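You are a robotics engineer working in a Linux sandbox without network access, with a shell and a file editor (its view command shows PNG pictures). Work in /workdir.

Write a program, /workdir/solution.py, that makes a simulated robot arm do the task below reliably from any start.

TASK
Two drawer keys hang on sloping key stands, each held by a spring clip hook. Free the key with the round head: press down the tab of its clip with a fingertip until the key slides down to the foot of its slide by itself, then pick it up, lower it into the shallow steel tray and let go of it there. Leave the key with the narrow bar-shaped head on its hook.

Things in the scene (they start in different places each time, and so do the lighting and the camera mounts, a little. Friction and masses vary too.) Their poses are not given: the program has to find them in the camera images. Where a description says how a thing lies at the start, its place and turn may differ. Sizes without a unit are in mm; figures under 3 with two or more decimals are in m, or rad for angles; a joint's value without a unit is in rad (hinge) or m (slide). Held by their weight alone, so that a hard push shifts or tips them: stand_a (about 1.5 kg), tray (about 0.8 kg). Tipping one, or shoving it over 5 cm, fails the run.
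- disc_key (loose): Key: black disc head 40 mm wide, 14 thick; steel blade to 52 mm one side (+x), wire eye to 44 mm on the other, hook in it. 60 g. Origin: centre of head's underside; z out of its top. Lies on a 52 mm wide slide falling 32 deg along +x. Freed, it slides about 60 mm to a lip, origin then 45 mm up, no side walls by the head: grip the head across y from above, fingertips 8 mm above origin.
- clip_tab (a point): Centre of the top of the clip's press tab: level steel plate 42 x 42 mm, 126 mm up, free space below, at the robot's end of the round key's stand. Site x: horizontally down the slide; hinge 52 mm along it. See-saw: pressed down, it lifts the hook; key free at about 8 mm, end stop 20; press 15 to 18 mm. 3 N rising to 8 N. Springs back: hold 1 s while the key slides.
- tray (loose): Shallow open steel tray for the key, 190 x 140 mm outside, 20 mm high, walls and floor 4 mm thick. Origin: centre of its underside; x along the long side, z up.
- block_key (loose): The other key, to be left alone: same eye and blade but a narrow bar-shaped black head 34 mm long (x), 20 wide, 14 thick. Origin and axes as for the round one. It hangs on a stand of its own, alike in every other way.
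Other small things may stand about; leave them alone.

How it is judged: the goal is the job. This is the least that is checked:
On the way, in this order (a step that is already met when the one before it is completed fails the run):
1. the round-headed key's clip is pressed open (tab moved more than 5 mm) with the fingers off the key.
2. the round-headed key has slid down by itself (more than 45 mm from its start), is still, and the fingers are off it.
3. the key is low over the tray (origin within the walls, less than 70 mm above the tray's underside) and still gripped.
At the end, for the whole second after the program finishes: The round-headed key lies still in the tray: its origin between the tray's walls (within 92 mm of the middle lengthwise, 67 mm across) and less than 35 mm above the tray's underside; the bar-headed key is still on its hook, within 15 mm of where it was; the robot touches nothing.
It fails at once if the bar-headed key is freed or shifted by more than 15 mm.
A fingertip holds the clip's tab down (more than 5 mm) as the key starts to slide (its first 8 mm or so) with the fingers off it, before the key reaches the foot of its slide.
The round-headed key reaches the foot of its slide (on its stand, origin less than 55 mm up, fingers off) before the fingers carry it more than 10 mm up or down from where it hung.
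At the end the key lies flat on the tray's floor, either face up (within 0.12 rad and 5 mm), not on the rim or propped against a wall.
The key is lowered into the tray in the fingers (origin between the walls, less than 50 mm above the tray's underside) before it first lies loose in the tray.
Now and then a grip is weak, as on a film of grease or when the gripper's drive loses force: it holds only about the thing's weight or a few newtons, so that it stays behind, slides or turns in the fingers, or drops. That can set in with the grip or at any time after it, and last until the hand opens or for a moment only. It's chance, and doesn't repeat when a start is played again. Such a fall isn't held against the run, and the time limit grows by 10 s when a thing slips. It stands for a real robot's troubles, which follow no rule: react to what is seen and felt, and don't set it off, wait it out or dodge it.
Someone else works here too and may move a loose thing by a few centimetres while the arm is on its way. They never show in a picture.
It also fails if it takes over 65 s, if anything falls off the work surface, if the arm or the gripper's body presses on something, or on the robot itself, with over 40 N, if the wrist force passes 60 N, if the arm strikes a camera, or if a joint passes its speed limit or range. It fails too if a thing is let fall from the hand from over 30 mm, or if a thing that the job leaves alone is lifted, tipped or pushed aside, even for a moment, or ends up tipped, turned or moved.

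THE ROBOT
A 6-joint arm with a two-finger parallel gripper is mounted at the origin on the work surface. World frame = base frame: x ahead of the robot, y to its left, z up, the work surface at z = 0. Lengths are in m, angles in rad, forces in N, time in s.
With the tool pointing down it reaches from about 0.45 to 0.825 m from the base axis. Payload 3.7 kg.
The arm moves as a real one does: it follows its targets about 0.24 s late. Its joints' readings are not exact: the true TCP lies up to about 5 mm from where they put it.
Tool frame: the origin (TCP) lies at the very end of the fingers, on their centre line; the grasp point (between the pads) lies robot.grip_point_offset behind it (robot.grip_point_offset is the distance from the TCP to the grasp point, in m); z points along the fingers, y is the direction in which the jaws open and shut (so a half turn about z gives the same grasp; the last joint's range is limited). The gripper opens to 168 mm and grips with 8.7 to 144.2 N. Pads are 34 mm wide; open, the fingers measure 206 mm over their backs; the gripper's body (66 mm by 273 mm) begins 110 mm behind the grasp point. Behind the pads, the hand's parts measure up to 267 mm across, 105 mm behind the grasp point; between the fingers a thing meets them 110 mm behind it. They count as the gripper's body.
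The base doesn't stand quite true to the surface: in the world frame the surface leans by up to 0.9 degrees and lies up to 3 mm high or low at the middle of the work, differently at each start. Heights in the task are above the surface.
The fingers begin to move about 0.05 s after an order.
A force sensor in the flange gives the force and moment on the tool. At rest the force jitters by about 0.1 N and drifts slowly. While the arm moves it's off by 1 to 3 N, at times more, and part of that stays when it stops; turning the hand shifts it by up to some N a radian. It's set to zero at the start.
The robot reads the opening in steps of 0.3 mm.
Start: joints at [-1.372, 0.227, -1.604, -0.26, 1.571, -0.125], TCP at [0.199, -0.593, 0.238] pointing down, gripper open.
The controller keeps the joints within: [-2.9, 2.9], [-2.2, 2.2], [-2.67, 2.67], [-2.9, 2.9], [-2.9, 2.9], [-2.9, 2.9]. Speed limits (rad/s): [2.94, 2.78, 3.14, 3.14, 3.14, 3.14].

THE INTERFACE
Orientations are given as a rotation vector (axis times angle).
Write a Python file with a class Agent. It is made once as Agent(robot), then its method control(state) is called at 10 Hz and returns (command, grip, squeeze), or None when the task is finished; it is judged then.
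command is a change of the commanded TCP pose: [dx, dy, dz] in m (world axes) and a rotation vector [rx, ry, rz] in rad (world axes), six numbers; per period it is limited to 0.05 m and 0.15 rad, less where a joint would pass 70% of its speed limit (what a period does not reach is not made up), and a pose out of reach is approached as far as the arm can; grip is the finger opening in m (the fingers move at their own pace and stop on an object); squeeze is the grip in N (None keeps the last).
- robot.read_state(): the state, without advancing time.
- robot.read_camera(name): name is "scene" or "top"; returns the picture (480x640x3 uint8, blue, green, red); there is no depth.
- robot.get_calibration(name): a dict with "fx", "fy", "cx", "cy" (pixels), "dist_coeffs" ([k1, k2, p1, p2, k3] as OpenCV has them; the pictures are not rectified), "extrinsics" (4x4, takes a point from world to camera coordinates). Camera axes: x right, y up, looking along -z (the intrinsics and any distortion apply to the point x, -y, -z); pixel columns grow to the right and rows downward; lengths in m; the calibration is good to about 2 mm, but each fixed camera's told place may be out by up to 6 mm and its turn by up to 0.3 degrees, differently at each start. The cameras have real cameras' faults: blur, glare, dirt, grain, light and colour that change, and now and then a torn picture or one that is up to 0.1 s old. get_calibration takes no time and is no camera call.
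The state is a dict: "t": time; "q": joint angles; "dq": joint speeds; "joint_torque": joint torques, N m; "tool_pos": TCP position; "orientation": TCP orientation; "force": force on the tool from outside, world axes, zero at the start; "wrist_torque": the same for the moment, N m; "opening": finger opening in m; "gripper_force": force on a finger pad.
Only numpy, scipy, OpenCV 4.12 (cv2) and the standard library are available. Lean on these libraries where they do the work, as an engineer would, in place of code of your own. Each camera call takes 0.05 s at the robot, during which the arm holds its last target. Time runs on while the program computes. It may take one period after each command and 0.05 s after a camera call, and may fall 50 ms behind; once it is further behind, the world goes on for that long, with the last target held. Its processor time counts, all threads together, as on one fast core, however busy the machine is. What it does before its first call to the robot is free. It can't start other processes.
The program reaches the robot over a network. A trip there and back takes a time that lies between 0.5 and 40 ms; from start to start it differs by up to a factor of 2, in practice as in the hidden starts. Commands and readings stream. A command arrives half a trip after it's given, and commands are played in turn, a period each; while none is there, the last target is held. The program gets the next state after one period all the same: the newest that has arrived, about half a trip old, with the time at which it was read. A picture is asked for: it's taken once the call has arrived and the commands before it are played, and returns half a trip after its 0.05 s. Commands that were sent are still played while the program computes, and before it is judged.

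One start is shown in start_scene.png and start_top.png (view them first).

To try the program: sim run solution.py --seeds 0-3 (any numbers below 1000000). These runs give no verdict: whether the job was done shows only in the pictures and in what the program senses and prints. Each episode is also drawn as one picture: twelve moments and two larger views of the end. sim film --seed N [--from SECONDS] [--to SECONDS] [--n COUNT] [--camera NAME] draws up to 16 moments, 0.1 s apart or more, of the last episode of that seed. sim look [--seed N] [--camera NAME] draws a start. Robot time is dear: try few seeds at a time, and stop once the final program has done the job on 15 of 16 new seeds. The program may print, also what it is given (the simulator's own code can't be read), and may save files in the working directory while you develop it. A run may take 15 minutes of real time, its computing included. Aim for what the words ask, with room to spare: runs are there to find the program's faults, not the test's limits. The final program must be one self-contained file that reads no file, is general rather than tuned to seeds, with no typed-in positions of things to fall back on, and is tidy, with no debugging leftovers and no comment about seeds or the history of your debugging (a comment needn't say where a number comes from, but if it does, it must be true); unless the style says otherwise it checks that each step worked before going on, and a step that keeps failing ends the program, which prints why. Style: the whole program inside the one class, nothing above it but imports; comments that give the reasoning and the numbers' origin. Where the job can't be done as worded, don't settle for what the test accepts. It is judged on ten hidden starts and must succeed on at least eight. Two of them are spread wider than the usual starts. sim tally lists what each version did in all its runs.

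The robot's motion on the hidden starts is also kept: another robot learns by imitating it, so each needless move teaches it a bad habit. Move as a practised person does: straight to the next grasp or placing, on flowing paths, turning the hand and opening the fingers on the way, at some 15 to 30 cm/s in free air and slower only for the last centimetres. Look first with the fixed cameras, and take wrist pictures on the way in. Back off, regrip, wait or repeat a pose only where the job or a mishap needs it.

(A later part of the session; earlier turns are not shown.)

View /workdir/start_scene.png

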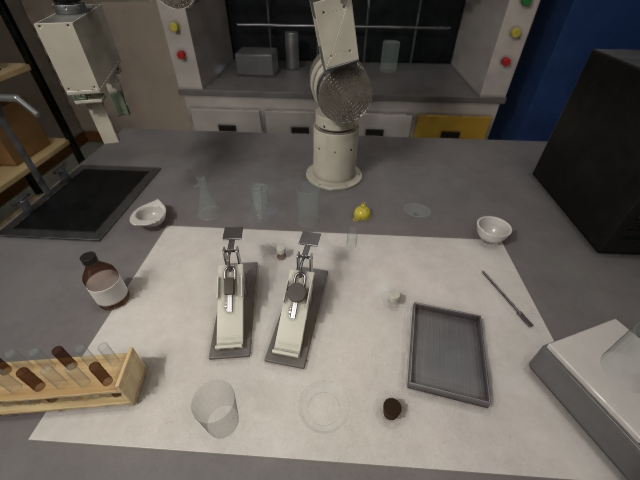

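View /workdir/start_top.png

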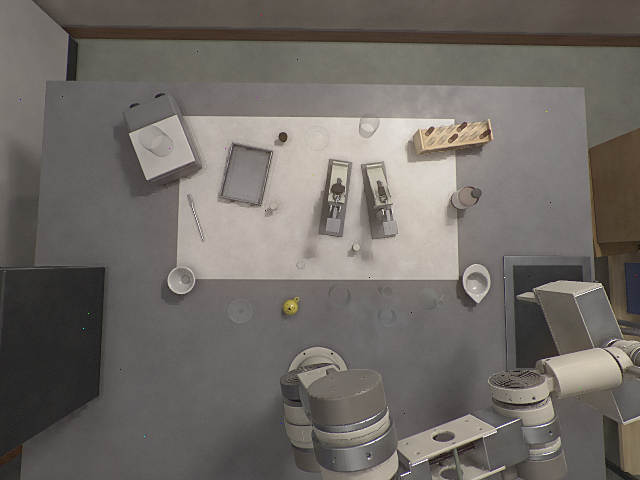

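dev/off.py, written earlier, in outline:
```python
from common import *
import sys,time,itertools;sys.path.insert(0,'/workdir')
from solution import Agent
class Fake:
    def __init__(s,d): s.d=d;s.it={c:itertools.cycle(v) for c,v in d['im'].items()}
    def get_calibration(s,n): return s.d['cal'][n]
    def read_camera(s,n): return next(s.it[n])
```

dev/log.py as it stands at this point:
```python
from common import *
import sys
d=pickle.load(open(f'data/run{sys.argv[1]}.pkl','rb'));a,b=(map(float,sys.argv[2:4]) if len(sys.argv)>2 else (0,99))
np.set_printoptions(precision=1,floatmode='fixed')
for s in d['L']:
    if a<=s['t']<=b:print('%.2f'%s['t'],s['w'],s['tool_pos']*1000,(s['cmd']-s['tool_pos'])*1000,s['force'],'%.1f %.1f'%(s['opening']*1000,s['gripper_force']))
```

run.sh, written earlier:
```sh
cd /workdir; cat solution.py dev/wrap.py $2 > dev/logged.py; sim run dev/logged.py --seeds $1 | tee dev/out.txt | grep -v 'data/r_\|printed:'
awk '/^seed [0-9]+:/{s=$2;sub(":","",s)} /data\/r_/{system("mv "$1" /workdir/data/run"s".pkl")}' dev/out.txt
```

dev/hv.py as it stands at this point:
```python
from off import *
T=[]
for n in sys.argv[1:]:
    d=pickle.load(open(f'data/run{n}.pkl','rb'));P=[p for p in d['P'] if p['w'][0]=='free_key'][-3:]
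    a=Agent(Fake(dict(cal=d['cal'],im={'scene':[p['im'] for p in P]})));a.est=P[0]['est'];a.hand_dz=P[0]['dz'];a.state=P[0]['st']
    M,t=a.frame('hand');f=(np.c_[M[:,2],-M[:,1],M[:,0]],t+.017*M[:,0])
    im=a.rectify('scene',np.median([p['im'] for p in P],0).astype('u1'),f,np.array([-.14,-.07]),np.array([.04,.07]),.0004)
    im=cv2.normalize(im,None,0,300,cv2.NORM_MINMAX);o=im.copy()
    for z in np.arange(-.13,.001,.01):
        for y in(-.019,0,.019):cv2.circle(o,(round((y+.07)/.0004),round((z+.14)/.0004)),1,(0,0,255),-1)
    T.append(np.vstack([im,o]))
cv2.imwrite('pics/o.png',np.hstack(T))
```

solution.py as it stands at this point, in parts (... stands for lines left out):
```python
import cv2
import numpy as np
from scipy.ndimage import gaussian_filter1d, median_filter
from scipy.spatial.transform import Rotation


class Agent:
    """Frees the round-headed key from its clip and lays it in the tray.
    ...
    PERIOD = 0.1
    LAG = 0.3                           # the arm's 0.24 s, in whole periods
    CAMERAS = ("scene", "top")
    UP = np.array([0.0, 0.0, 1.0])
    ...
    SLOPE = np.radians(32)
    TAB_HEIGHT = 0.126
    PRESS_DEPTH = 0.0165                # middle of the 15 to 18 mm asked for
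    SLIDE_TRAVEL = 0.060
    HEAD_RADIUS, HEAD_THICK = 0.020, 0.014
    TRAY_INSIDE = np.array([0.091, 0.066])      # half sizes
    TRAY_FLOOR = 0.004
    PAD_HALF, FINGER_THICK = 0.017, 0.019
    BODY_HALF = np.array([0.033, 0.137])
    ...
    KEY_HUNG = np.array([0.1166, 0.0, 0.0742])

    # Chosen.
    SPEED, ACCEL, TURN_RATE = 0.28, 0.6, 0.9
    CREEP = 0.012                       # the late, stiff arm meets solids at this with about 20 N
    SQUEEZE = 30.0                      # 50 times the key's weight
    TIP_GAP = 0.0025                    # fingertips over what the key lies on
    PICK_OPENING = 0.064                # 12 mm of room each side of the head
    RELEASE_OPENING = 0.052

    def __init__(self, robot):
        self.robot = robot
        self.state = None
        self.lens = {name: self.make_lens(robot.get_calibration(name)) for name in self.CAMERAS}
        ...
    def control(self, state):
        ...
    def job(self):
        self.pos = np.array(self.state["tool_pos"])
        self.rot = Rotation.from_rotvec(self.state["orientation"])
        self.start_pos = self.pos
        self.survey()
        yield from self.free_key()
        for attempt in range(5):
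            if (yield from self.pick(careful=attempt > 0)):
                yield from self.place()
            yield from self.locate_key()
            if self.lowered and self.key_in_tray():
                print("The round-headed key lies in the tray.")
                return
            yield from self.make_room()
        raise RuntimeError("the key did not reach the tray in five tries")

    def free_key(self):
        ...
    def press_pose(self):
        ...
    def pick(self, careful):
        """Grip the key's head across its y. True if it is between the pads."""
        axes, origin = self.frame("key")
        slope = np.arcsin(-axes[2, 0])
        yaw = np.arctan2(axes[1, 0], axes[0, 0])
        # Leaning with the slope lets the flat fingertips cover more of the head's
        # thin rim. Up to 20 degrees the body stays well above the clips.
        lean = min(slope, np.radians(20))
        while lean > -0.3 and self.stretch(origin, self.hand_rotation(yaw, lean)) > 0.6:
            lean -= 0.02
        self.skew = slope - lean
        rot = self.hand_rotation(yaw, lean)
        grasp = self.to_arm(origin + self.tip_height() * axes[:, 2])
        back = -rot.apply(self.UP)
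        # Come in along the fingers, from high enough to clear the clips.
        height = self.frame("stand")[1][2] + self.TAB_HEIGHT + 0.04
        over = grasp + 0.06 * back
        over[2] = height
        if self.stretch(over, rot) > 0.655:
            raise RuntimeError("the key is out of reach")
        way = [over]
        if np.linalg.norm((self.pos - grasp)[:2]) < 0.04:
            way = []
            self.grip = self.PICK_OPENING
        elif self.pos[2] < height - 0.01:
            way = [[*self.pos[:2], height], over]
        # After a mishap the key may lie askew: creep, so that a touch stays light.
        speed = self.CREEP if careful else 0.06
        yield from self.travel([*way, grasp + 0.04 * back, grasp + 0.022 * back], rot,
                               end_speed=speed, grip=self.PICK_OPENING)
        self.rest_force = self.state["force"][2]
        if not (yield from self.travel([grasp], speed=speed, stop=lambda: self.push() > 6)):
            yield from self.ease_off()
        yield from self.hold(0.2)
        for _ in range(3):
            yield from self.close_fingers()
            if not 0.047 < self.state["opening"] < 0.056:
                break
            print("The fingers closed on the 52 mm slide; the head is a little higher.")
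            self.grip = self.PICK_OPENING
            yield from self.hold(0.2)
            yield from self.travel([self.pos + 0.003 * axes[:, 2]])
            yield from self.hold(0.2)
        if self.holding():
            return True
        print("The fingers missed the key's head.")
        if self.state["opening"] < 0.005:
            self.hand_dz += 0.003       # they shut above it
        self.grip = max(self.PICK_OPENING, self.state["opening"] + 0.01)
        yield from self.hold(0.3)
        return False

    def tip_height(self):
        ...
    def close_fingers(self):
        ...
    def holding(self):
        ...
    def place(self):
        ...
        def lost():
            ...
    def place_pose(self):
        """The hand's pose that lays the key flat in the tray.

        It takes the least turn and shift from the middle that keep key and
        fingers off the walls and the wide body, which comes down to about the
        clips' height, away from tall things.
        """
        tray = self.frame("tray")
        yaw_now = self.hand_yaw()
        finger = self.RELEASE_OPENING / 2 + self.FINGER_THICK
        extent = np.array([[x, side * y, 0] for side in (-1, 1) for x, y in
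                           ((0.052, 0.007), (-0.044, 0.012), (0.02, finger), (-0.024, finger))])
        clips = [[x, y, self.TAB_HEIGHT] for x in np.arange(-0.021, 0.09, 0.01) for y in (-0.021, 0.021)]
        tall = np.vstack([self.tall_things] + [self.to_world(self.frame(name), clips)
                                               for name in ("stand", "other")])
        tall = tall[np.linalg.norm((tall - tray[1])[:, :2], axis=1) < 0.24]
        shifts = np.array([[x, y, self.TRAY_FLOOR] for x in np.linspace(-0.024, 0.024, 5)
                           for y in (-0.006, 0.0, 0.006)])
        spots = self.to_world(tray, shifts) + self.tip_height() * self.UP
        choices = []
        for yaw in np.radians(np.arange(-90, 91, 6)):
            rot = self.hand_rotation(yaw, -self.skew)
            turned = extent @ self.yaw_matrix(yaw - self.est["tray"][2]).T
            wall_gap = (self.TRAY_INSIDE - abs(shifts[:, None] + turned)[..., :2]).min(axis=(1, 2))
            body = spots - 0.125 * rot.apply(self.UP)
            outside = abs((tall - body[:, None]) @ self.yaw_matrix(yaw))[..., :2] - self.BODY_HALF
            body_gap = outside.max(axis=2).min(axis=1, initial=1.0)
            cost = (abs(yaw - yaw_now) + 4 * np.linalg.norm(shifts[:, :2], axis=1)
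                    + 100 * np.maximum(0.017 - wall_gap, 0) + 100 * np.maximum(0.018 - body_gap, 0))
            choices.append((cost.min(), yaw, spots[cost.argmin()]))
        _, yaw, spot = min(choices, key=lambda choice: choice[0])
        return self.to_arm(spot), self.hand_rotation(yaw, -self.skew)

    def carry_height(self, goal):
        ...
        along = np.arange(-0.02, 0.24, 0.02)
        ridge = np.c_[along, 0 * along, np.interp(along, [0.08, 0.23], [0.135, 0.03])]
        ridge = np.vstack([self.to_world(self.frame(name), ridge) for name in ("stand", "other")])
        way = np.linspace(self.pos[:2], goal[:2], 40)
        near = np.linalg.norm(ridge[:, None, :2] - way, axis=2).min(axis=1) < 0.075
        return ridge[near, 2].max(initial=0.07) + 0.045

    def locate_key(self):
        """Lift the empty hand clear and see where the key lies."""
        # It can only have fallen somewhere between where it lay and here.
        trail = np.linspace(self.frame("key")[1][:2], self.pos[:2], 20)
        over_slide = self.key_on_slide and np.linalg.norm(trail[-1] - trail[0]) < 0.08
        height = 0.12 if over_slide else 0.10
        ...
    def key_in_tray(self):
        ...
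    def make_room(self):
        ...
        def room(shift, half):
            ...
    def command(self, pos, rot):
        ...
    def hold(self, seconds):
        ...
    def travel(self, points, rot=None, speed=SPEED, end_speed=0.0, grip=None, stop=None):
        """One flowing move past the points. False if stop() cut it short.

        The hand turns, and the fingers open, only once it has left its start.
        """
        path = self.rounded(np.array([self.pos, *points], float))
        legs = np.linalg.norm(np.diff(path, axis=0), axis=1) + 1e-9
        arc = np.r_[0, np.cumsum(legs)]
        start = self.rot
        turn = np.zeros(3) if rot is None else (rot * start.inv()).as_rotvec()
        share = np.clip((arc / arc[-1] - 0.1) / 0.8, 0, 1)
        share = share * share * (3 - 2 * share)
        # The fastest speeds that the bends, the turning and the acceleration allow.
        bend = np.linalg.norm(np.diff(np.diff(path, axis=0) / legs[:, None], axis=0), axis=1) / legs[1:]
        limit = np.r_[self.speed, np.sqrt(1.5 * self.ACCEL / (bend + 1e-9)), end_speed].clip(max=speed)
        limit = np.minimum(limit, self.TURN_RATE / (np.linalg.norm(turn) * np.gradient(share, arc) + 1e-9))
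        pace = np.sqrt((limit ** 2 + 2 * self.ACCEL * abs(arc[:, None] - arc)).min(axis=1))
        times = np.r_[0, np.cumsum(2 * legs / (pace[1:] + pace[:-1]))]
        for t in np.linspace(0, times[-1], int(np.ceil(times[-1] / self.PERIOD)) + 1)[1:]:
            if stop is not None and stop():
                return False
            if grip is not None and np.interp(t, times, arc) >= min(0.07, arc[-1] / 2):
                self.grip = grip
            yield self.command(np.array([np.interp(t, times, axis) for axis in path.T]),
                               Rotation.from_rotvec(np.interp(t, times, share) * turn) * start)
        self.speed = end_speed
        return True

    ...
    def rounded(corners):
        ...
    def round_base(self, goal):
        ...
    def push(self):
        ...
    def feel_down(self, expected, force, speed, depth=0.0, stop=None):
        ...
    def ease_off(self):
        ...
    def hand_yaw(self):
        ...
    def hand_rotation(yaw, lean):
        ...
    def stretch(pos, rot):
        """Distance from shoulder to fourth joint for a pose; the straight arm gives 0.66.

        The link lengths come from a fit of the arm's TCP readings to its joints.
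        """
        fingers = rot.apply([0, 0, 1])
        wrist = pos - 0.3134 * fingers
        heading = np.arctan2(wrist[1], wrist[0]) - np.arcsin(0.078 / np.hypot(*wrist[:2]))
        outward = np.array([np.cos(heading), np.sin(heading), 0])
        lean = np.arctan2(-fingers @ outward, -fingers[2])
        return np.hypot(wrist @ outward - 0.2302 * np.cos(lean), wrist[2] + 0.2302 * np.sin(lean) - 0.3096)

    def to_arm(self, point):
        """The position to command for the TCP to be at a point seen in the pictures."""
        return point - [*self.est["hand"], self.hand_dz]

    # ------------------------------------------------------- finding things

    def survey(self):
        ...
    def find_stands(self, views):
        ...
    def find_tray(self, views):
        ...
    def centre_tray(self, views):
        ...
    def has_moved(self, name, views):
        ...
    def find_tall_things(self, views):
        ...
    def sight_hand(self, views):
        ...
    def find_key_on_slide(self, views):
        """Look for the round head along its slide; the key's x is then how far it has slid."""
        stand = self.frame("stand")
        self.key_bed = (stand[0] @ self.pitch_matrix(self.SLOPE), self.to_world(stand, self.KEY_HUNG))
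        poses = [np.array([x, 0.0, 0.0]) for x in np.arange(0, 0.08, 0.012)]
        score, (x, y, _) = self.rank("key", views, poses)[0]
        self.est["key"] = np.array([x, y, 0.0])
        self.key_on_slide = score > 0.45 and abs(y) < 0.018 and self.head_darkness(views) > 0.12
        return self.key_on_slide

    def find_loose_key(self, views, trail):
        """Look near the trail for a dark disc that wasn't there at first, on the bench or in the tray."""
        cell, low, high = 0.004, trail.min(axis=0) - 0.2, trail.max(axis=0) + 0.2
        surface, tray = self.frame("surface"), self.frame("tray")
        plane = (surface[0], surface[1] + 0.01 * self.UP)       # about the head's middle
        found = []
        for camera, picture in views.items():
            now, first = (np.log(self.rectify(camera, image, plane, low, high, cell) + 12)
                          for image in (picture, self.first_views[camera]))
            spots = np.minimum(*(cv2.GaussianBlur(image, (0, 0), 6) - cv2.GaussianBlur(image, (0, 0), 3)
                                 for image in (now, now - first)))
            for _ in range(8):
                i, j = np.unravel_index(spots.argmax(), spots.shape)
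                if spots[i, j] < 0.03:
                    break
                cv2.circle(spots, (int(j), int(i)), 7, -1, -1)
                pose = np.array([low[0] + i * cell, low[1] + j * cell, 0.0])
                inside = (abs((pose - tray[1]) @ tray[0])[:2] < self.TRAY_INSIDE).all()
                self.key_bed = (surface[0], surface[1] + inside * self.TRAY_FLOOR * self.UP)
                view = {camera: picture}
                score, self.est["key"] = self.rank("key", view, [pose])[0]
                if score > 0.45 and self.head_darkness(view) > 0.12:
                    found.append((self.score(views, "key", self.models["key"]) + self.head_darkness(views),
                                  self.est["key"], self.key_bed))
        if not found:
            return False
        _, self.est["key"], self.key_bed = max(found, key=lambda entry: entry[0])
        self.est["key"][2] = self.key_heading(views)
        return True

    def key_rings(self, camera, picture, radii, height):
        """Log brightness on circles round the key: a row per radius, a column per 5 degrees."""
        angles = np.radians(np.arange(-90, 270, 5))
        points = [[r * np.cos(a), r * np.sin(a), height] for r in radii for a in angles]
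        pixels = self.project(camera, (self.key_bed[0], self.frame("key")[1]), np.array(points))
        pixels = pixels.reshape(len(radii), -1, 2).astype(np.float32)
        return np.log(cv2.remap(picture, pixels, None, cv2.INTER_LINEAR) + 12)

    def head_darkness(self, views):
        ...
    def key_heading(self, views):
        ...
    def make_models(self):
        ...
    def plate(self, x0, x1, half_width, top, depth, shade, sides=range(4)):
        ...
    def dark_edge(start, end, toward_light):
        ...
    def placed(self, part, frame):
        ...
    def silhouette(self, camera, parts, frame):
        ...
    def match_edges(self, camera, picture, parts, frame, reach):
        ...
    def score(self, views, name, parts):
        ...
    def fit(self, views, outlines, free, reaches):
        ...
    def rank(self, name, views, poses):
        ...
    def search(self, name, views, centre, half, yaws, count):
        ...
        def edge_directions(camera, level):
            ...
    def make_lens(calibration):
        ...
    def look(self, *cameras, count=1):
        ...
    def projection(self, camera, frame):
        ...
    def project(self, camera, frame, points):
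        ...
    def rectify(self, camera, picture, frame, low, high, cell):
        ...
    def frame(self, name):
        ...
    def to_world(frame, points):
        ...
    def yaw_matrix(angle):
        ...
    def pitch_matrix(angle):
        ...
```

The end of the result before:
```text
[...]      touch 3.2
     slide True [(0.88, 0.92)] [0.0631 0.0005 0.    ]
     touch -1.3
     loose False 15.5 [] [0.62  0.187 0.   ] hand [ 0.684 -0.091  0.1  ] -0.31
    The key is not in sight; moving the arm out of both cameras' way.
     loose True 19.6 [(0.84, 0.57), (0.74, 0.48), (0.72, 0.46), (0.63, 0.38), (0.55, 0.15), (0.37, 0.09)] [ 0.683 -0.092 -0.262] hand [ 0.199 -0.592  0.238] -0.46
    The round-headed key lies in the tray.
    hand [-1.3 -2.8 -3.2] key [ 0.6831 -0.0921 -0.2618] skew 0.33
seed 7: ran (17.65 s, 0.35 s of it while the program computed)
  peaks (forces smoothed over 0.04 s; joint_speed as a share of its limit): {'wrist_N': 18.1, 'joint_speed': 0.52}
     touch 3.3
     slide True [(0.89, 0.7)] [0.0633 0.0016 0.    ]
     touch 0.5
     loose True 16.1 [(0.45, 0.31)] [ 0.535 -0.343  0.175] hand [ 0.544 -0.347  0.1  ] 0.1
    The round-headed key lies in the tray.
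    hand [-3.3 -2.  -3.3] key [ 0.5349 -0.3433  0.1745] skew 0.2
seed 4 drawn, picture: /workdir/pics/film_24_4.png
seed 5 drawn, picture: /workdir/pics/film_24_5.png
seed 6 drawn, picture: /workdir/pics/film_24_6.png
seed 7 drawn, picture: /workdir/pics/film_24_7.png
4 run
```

```bash
cd /workdir; cat > dev/kv.py <<'E'
from off import *
T=[]
for n in sys.argv[1:]:
    d=pickle.load(open(f'data/run{n}.pkl','rb'));P=[p for p in d['P'] if p['w'][-1]=='locate_key'][::3]
    for p in P:
        a=Agent(Fake(dict(cal=d['cal'],im={})));a.est=p['est']
        m=a.project(p['c'],(np.eye(3),np.zeros(3)),np.array([p['st']['tool_pos']*[1,1,0.3]]))[0];k=2.5
        if p['st']['tool_pos'][2]>.2:m=np.array([320,270 if p['c']=='scene' else 190]);k=1.1
        im=cv2.warpAffine(p['im'],np.array([[k,0,220-k*m[0]],[0,k,200-k*m[1]]]),(440,400),flags=cv2.INTER_CUBIC)
        cv2.putText(im,'%s t=%.1f'%(n,p['st']['t']),(5,20),0,.6,(0,255,255),2);T.append(im)
while len(T)%4:T.append(0*T[0])
cv2.imwrite('pics/o.png',np.vstack([np.hstack(T[i:i+4]) for i in range(0,len(T),4)]))
E
python3 dev/kv.py 4 5 6 7; python3 dev/log.py 4 7.8 9.8; python3 dev/log.py 4 13 14.6
```

View /workdir/pics/o.png

```text
7.87 pick/travel [ 712.4 -207.2  104.6] [ -4.3   1.5 -36.6] [ 4.5 -0.7 -0.0] 64.1 0.0
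7.97 pick/travel [ 711.1 -206.8   92.1] [ -4.4   1.6 -29.0] [ 3.4 -0.7 -0.0] 64.1 0.0
8.07 pick/travel [ 709.1 -206.0   81.5] [ -3.7   1.2 -23.1] [ 2.9 -1.4 -1.2] 64.1 0.0
8.17 pick/travel [ 707.7 -205.6   74.0] [ -3.7   1.2 -20.4] [ 3.3 -1.6 -0.7] 64.1 0.0
8.27 pick/travel [ 706.7 -205.3   68.4] [ -3.2   1.0 -16.7] [ 3.0 -0.6  0.3] 64.1 0.0
8.37 pick/hold [ 705.4 -204.8   63.1] [ -1.9   0.5 -11.4] [ 3.1 -0.7 -0.3] 64.1 0.0
8.47 pick/hold [ 703.9 -204.3   58.3] [-0.5  0.0 -6.6] [ 2.3 -0.5 -0.3] 64.1 0.0
8.57 pick/close_fingers/hold [ 703.0 -204.0   55.2] [ 0.5 -0.2 -3.5] [ 2.8 -1.1 -0.9] 64.1 0.0
8.67 pick/close_fingers/hold [ 702.7 -204.2   53.9] [ 0.8 -0.1 -2.3] [ 3.3 -1.4 -0.2] 62.9 0.0
8.77 pick/close_fingers/hold [ 702.6 -204.4   53.4] [ 0.9  0.1 -1.8] [ 3.0 -1.3 -0.2] 50.8 0.0
8.87 pick/close_fingers/hold [ 702.5 -204.5   53.2] [ 0.9  0.2 -1.6] [ 2.6 -1.2  1.7] 38.9 30.0
8.97 place/travel [ 702.6 -204.5   53.2] [0.9 0.2 2.0] [ 2.7 -1.2  2.4] 38.9 30.0
9.07 place/travel [ 702.6 -204.5   53.2] [ 0.9  0.2 10.2] [ 2.7 -1.2  3.1] 38.9 30.0
9.17 place/travel [ 702.4 -204.4   53.3] [ 1.0  0.2 24.5] [ 3.4 -1.8  0.6] 38.9 30.0
9.27 place/travel [ 701.3 -204.0   54.9] [ 2.2 -0.2 43.1] [ 3.0 -1.6 -2.3] 38.9 30.0
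9.37 place/travel [ 701.2 -204.0   61.7] [ 2.0  1.3 61.6] [ 3.0 -0.8 -2.2] 38.9 30.0
9.47 place/travel [ 701.7 -204.2   74.4] [ 0.3  9.4 69.3] [ 3.6 -0.9 -2.4] 38.9 30.0
9.57 place/travel [ 702.1 -204.4   92.2] [-2.3 23.5 64.9] [ 2.7 -1.8 -1.3] 38.9 30.0
9.67 place/travel [ 702.2 -203.7  112.8] [-5.6 43.6 51.5] [ 3.6 -1.9 -0.3] 38.9 30.0
9.77 place/travel [ 701.5 -198.7  132.0] [-9.0 65.2 33.4] [ 2.2 -2.4 -0.5] 38.9 30.0
13.05 place/feel_down/feel_down [632.8 245.9  26.0] [ 1.1  0.1 -5.6] [ 1.9 -0.6  0.4] 38.9 30.0
13.15 place/feel_down/feel_down [632.7 245.9  24.7] [ 1.1  0.1 -5.5] [ 2.3 -0.6  0.1] 38.9 30.0
13.25 place/feel_down/feel_down [632.7 245.9  23.4] [ 1.1  0.1 -5.4] [ 2.6 -0.4  0.4] 38.9 30.0
13.35 place/feel_down/feel_down [632.7 245.9  22.2] [ 1.1  0.1 -5.4] [ 2.2 -0.4  0.5] 38.9 30.0
13.45 place/feel_down/feel_down [632.7 245.9  20.9] [ 1.2  0.1 -5.4] [ 2.6 -0.6  0.1] 38.9 30.0
13.55 place/feel_down/feel_down [632.7 245.9  19.7] [ 1.2  0.1 -5.3] [ 2.4 -0.9 -0.3] 38.9 30.0
13.65 place/feel_down/feel_down [632.7 245.9  18.5] [ 1.2  0.1 -5.3] [ 2.4 -0.3 -0.0] 38.9 30.0
13.75 place/feel_down/feel_down [632.7 245.9  17.3] [ 1.2  0.1 -5.3] [ 2.6 -1.0 -0.3] 38.9 30.0
13.85 place/feel_down/feel_down [632.7 245.9  16.1] [ 1.2  0.1 -5.3] [ 2.7 -0.7 -0.1] 38.9 30.0
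13.95 place/feel_down/feel_down [632.7 245.9  14.9] [ 1.2  0.1 -5.3] [ 2.5 -0.6  0.1] 38.9 30.0
14.05 place/ease_off [633.5 246.0  14.7] [0.4 0.0 1.0] [ 1.3 -1.1  8.9] 38.9 30.0
14.15 place/hold [634.3 246.2  14.6] [-0.4 -0.1  1.1] [ 0.5 -1.1 14.2] 38.9 30.0
14.25 place/hold [634.4 246.2  14.5] [-0.6 -0.1  1.1] [ 3.6 -0.6  2.1] 40.1 0.1
14.35 locate_key/travel [633.3 245.8  14.4] [0.5 0.2 3.9] [ 2.1 -0.7 -0.2] 49.6 0.0
14.45 locate_key/travel [633.3 245.8  16.0] [ 0.5  0.2 10.2] [ 2.6 -1.1  0.4] 51.7 0.0
14.55 locate_key/travel [633.1 245.8  17.0] [ 0.8  0.3 22.4] [ 2.7 -0.5  0.2] 52.0 0.0
```

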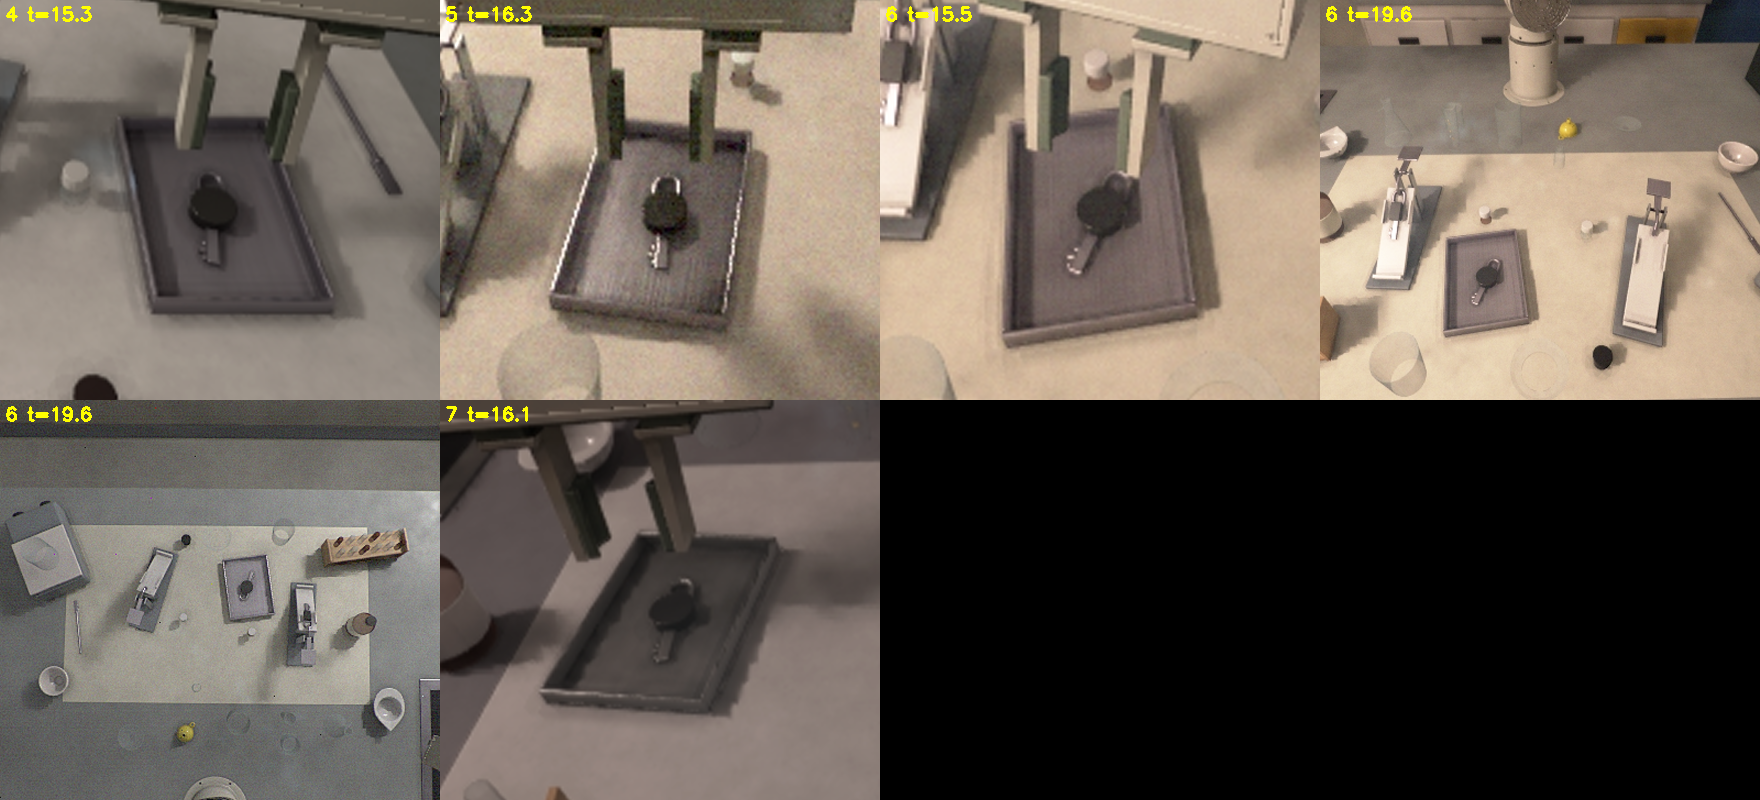

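```bash
cd /workdir; python3 - <<'E'
s=open('solution.py').read()
def sub(a,b,new):
    global s
    i=s.index(a);j=s.index(b,i);s=s[:i]+new+s[j:]
sub('''            for _ in range(8):
                i, j = np.unravel_index(spots''','        if not found:','''            spots[self.rectify(camera, self.hand_mask(camera), plane, low, high, cell) > 0] = 0
            poses = [np.r_[trail[-1], 0.0]]
            while len(poses) < 14 and spots.max() > 0.03:
                i, j = np.unravel_index(spots.argmax(), spots.shape)
                cv2.circle(spots, (int(j), int(i)), 7, 0, -1)
                poses.append(np.array([low[0] + i * cell, low[1] + j * cell, 0.0]))
            view = {camera: picture}
            for pose in poses:
                inside = (abs((pose - tray[1]) @ tray[0])[:2] < self.TRAY_INSIDE).all()
                self.key_bed = (surface[0], surface[1] + inside * self.TRAY_FLOOR * self.UP)
                score, self.est["key"] = self.rank("key", view, [pose])[0]
                darkness = self.head_darkness(view)
                # Less proof is needed right where it was felt to be set down.
                credit = 0.3 * (self.lowered and np.linalg.norm(self.est["key"][:2] - trail[-1]) < 0.02)
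                if score > 0.3 and darkness > 0.08 and score + darkness + credit > 0.75:
                    merit = self.score(views, "key", self.models["key"]) + self.head_darkness(views) + credit
                    found.append((merit, self.est["key"], self.key_bed))
''')
s=s.replace('''    def key_rings(''','''    def hand_mask(self, camera):
        """The pixels that the gripper's body and fingers cover."""
        inner = self.state["opening"] / 2
        boxes = [((-0.035, 0.035), (-0.14, 0.14), (-0.26, -0.108))]
        boxes += [((-self.PAD_HALF, self.PAD_HALF), (side * inner, side * (inner + self.FINGER_THICK)), (-0.11, 0))
                  for side in (-1, 1)]
        mask = np.zeros((480, 640), np.uint8)
        for box in boxes:
            pixels = self.project(camera, self.frame("hand"), np.array(list(product(*box))))
            cv2.fillConvexPoly(mask, cv2.convexHull(pixels.astype(np.int32)), 255)
        return mask

    def key_rings(''').replace('import cv2\n','from itertools import product\n\nimport cv2\n',1)
open('solution.py','w').write(s)
E
cat > dev/probe.py <<'E'
    def job(s):
        s.pos=np.array(s.state["tool_pos"]);s.rot=Rotation.from_rotvec(s.state["orientation"]);s.start_pos=s.pos
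        s.survey();yield from s.free_key()
        K=s.frame('key');rot=s.hand_rotation(s.est['stand'][2],np.radians(17))
        p=s.to_arm(s.to_world(K,[.0164,0,.014+.017*np.sin(np.radians(15))]))
        yield from s.travel([[*s.pos[:2],.17],[*p[:2],.17],p+.03*s.UP],rot)
        yield from s.feel_down(p[2],force=2.5,speed=.008);yield from s.ease_off()
        p=s.to_arm(s.to_world(s.frame('stand'),[.2,.075,.017*np.sin(np.radians(17))]))
        yield from s.travel([[*s.pos[:2],.11],[*p[:2],.11],p+.04*s.UP],rot)
        yield from s.feel_down(p[2],force=2.5,speed=.008);yield from s.ease_off()
        yield from s.travel([s.pos+.03*s.UP])
E
bash dev/run.sh 1 dev/probe.py | grep -v drawn; bash dev/run.sh 12 dev/probe.py | grep -v drawn;  bash dev/run.sh 11 dev/probe.py | grep -v drawn
```

```text
seed 1: ran (15.07 s, 0.3 s of it while the program computed)
  peaks (forces smoothed over 0.04 s; joint_speed as a share of its limit): {'wrist_N': 19.85, 'joint_speed': 0.52}
     touch 3.3
     slide True [(0.7, 0.29)] [0.0638 0.0001 0.    ]
     touch 3.4
     touch -0.5
    hand [-1.5  3.  -3.3] key [0.0638 0.0001 0.    ] skew 0
1 run
seed 12: ran (15.41 s, 0.3 s of it while the program computed)
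  peaks (forces smoothed over 0.04 s; joint_speed as a share of its limit): {'wrist_N': 25.65, 'joint_speed': 0.51}
     touch 5.2
     slide True [(0.77, 0.51)] [0.0629 0.0008 0.    ]
     touch 2.5
     touch -0.4
    hand [-1.5  0.3 -5.2] key [0.0629 0.0008 0.    ] skew 0
1 run
seed 11: ran (14.19 s, 0.41 s of it while the program computed)
  peaks (forces smoothed over 0.04 s; joint_speed as a share of its limit): {'wrist_N': 23.03, 'joint_speed': 0.5}
     touch 2.9
     slide True [(0.73, 0.65)] [0.063  0.0002 0.    ]
     touch 2.1
     touch -0.1
    hand [-4.9 -0.3 -2.9] key [0.063  0.0002 0.    ] skew 0
1 run
```

```bash
cd /workdir; python3 - <<'E'
s=open('solution.py').read()
def sub(a,b,new):
    global s
    i=s.index(a);j=s.index(b,i);s=s[:i]+new+s[j:]
def rep(a,b):
    global s
    assert s.count(a)==1,a
    s=s.replace(a,b)
rep('''0.0742])
''','''0.0742])
    # Measured by touch: the key lies this much further out of the slide's plane.
    KEY_PROUD = 0.0026
''')
sub('    TIP_GAP','    PICK_OPENING','''    TIP_GAP = 0.002                     # fingertips over what the key lies on
    GRIP_AHEAD = 0.004                  # pads' middle down the slope, for more of the head's rim
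''')
rep('''        self.key_bed = (stand[0] @ self.pitch_matrix(self.SLOPE), self.to_world(stand, self.KEY_HUNG))
''','''        axes = stand[0] @ self.pitch_matrix(self.SLOPE)
        self.key_bed = (axes, self.to_world(stand, self.KEY_HUNG) + self.KEY_PROUD * axes[:, 2])
''')
sub('''        lean = min(slope''','''        way = [over]''','''        height = self.frame("stand")[1][2] + self.TAB_HEIGHT + 0.04     # clear of the clips
        for lean in np.arange(min(slope, np.radians(20)), -0.3, -0.02):
            self.skew = slope - lean
            rot = self.hand_rotation(yaw, lean)
            grasp = self.to_arm(origin + axes @ [self.GRIP_AHEAD, 0, self.tip_height()])
            back = -rot.apply(self.UP)
            over = np.array([*(grasp + 0.06 * back)[:2], height])
            if self.stretch(over, rot) < 0.645:
                break
        else:
            raise RuntimeError("the key is out of reach")
''')
rep('''        # Leaning with the slope lets the flat fingertips cover more of the head's
        # thin rim. Up to 20 degrees the body stays well above the clips.
        height = self.frame("stand")[1][2] + self.TAB_HEIGHT + 0.04     # clear of the clips
''','''        height = self.frame("stand")[1][2] + self.TAB_HEIGHT + 0.04     # clear of the clips
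        # Leaning with the slope, as far as the reach allows, lets the flat fingertips
        # cover more of the head's thin rim. Up to 20 degrees the body stays above the clips.
''')
rep('''        return self.to_arm(spot), self.hand_rotation(yaw, -self.skew)
''','''        spot = self.to_arm(spot + self.GRIP_AHEAD * self.yaw_matrix(yaw)[:, 0])
        # Close to the base the arm can't fold enough to lean all the way back;
        # then the blade's tip lands first and the head has a few millimetres to go.
        lean = -self.skew
        while lean < 0 and self.stretch(spot, self.hand_rotation(yaw, lean)) < 0.18:
            lean += 0.02
        return spot + 0.03 * np.sin(lean + self.skew) * self.UP, self.hand_rotation(yaw, lean)
''')
sub('''        fingers = rot.apply([0, 0, 1])''','''    def to_arm''','''        fingers = rot.apply([0, 0, 1])
        x, y, z = (pos - 0.3134 * fingers).T
        heading = np.arctan2(y, x) - np.arcsin(0.078 / np.hypot(x, y))
        cos, sin = np.cos(heading), np.sin(heading)
        lean = np.arctan2(-fingers[..., 0] * cos - fingers[..., 1] * sin, -fingers[..., 2])
        return np.hypot(x * cos + y * sin - 0.2302 * np.cos(lean), z + 0.2302 * np.sin(lean) - 0.3096)

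''')
rep('''        pace = np.sqrt((limit''','''        # The controller drops motion past 70% of a joint's speed limit, which the
        # elbow nears when the arm is almost straight: keep it to half its limit.
        stretch = self.stretch(path, Rotation.from_rotvec(share[:, None] * turn) * start)
        elbow = 2 * np.arccos(np.minimum(stretch / 0.6603, 1))
        limit = np.minimum(limit, 1.57 / (abs(np.gradient(elbow, arc)) + 1e-9))
        pace = np.sqrt((limit''')
open('solution.py','w').write(s)
E
python3 - <<'E'
import pickle,numpy as np
for n in(4,5,6,7,9,10):
    L=pickle.load(open(f'/workdir/data/run{n}.pkl','rb'))['L'];q=abs(np.array([s['dq'] for s in L]));print(n,q.max(0).round(2),[L[i]['w'] for i in q.argmax(0)][2:4])
E
bash dev/run.sh 14-21 | grep -v drawn
```

```text
4 [0.54 1.19 2.03 1.25 0.2  0.43] ['pick/travel', 'pick/travel']
5 [0.67 1.   1.53 0.98 0.16 0.55] ['pick/travel', 'pick/travel']
6 [0.6  1.04 1.8  1.35 0.18 0.41] ['pick/travel', 'place/travel']
7 [0.71 1.15 1.64 0.97 0.22 0.56] ['pick/travel', 'pick/travel']
9 [0.65 1.01 1.63 1.07 0.17 0.55] ['pick/travel', 'pick/travel']
10 [0.65 0.98 1.52 0.99 0.17 0.53] ['pick/travel', 'pick/travel']
seed 14: ran (16.32 s, 0.35 s of it while the program computed)
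  peaks (forces smoothed over 0.04 s; joint_speed as a share of its limit): {'wrist_N': 22.25, 'joint_speed': 0.47}
     touch 5.2
     slide True [(0.66, 0.78)] [ 0.0643 -0.      0.    ]
     touch 6.0
     loose True 14.8 [(0.78, 0.69), (0.77, 0.69), (0.73, 0.67), (0.49, 0.05), (0.48, -0.75), (0.39, -0.13), (0.36, 0.08), (0.35, 0.07), (0.34, -0.06), (0.34, -0.17), (0.28, 0.15), (0.28, -0.24), (0.27, 0.33), (0.23, -0.11)] [ 0.508 -0.327  0.611] hand [ 0.519 -0.327  0.1  ] 0.52
    The round-headed key lies in the tray.
    hand [-8.7  1.8 -5.2] key [ 0.5079 -0.3271  0.6109] skew 0.2
seed 15: ran (15.55 s, 0.38 s of it while the program computed)
  peaks (forces smoothed over 0.04 s; joint_speed as a share of its limit): {'wrist_N': 19.3, 'joint_speed': 0.48}
     touch 2.9
     slide True [(0.62, 1.11)] [0.0618 0.0026 0.    ]
     touch 1.3
     loose True 14.0 [(0.72, 0.52), (0.72, 0.51), (0.43, 0.23), (0.42, 0.14), (0.32, 0.21), (0.32, -0.01), (0.3, -0.06), (0.27, 0.11), (0.26, -0.06), (0.25, 0.03), (0.24, -0.12), (0.19, -0.02), (0.16, -0.13), (0.14, 0.01)] [ 0.539 -0.033 -0.611] hand [ 0.544 -0.034  0.1  ] -0.73
    The round-headed key lies in the tray.
    hand [-3.5  2.3 -2.9] key [ 0.5391 -0.0329 -0.6109] skew 0.21
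seed 16: ran (17.87 s, 0.32 s of it while the program computed)
  peaks (forces smoothed over 0.04 s; joint_speed as a share of its limit): {'wrist_N': 12.16, 'joint_speed': 0.48}; upsets: ['tray was moved 20 mm at 12.1 s']
     touch 5.8
     slide True [(0.69, 0.51)] [0.0642 0.0003 0.    ]
    The tray is now seen 19 mm away.
     touch 4.0
     loose True 16.3 [(0.42, 0.1), (0.41, 0.11), (0.38, 0.15), (0.32, 0.13), (0.29, -0.14), (0.25, 0.14), (0.22, 0.37), (0.22, -0.01), (0.21, 0.17), (0.21, 0.05), (0.18, 0.04), (0.17, 0.08), (0.17, 0.04), (0.09, -0.06)] [ 0.575 -0.319  0.087] hand [ 0.584 -0.319  0.1  ] -0.0
    The round-headed key lies in the tray.
    hand [-2.4 -1.3 -5.8] key [ 0.5747 -0.3188  0.0873] skew 0.21
seed 17: ran (19.71 s, 0.41 s of it while the program computed)
  peaks (forces smoothed over 0.04 s; joint_speed as a share of its limit): {'wrist_N': 13.96, 'joint_speed': 0.49}
     touch 5.5
     slide True [(0.76, 0.55)] [0.0631 0.0013 0.    ]
    The key slipped from the fingers.
     slide True [(0.65, 0.61)] [0.0631 0.0018 0.    ]
     touch 1.1
     loose True 18.2 [(0.68, 0.44), (0.66, 0.44), (0.38, -0.04), (0.31, 0.2), (0.31, -0.05), (0.3, 0.08), (0.26, 0.0), (0.25, -0.01), (0.23, 0.0), (0.22, 0.24), (0.2, 0.08), (0.2, 0.0), (0.17, -0.03), (0.14, -0.02)] [0.609 0.008 0.087] hand [0.616 0.007 0.1  ] -0.0
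    The round-headed key lies in the tray.
    hand [-4.6  2.2 -5.5] key [0.6088 0.0081 0.0873] skew 0.21
seed 18: ran (15.97 s, 0.39 s of it while the program computed)
  peaks (forces smoothed over 0.04 s; joint_speed as a share of its limit): {'wrist_N': 20.79, 'joint_speed': 0.48}; upsets: ['tray was moved 35 mm at 10.1 s']
     touch 8.0
     slide True [(0.7, 0.76)] [0.0628 0.0021 0.    ]
    The tray is now seen 35 mm away.
     touch 0.3
     loose True 14.4 [(0.63, 0.43), (0.6, 0.44), (0.53, 0.36), (0.43, 0.07), (0.38, 0.52), (0.36, -0.41), (0.35, 0.01), (0.33, -0.14), (0.31, 0.06), (0.31, 0.02), (0.21, 0.03), (0.2, -0.04), (0.19, -0.02), (0.17, -0.01)] [ 0.55   0.079 -0.524] hand [0.549 0.076 0.1  ] -0.52
    The round-headed key lies in the tray.
    hand [-2.5  3.3 -8. ] key [ 0.5498  0.0793 -0.5236] skew 0.2
seed 19: ran (15.69 s, 0.37 s of it while the program computed)
  peaks (forces smoothed over 0.04 s; joint_speed as a share of its limit): {'wrist_N': 12.91, 'joint_speed': 0.49}
     touch 6.0
     slide True [(0.67, 0.81)] [0.063  0.0013 0.    ]
     touch 2.9
     loose True 14.2 [(0.67, 0.48), (0.66, 0.48), (0.4, 0.07), (0.33, 0.05), (0.31, 0.15), (0.3, 0.27), (0.3, 0.09), (0.28, 0.08), (0.25, 0.01), (0.21, -0.01), (0.19, 0.02), (0.18, -0.25), (0.17, 0.0), (0.16, -0.13)] [ 0.651 -0.222 -0.349] hand [ 0.657 -0.228  0.1  ] -0.52
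    The round-headed key lies in the tray.
    hand [-5.3  2.4 -6. ] key [ 0.6505 -0.2218 -0.3491] skew 0.23
seed 20: ran (14.99 s, 0.38 s of it while the program computed)
  peaks (forces smoothed over 0.04 s; joint_speed as a share of its limit): {'wrist_N': 10.78, 'joint_speed': 0.49}; upsets: ['tray was moved 26 mm at 6.5 s']
     touch 5.5
     slide True [(0.81, 0.53)] [0.0626 0.0016 0.    ]
    The tray is now seen 21 mm away.
     touch 2.5
     loose True 13.5 [(0.67, 0.65), (0.65, 0.64), (0.42, 0.02), (0.36, 0.1), (0.34, 0.19), (0.31, -0.24), (0.27, 0.1), (0.27, 0.01), (0.26, 0.03), (0.26, 0.01), (0.22, -0.0), (0.18, -0.0), (0.12, -0.02)] [ 0.626 -0.107 -0.087] hand [ 0.632 -0.103  0.1  ] -0.21
    The round-headed key lies in the tray.
    hand [-5.5 -3.5 -5.5] key [ 0.6257 -0.1068 -0.0873] skew 0.2
seed 21: ran (16.92 s, 0.38 s of it while the program computed)
  peaks (forces smoothed over 0.04 s; joint_speed as a share of its limit): {'wrist_N': 19.88, 'joint_speed': 0.48}
     touch 0.8
     slide True [(0.79, 0.58)] [0.0634 0.0007 0.    ]
     touch 2.8
     loose True 15.4 [(0.63, 0.2), (0.52, 0.15), (0.45, -0.08), (0.34, 0.03), (0.34, 0.01), (0.33, 0.0), (0.33, -0.09), (0.31, 0.14), (0.22, 0.1), (0.21, -0.01), (0.21, -0.11), (0.2, 0.09), (0.18, 0.03), (0.14, 0.03)] [ 0.475  0.046 -0.698] hand [0.479 0.042 0.1  ] -0.73
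    The round-headed key lies in the tray.
    hand [-0.6 -0.1 -0.8] key [ 0.4751  0.0456 -0.6981] skew 0.21
8 run
```

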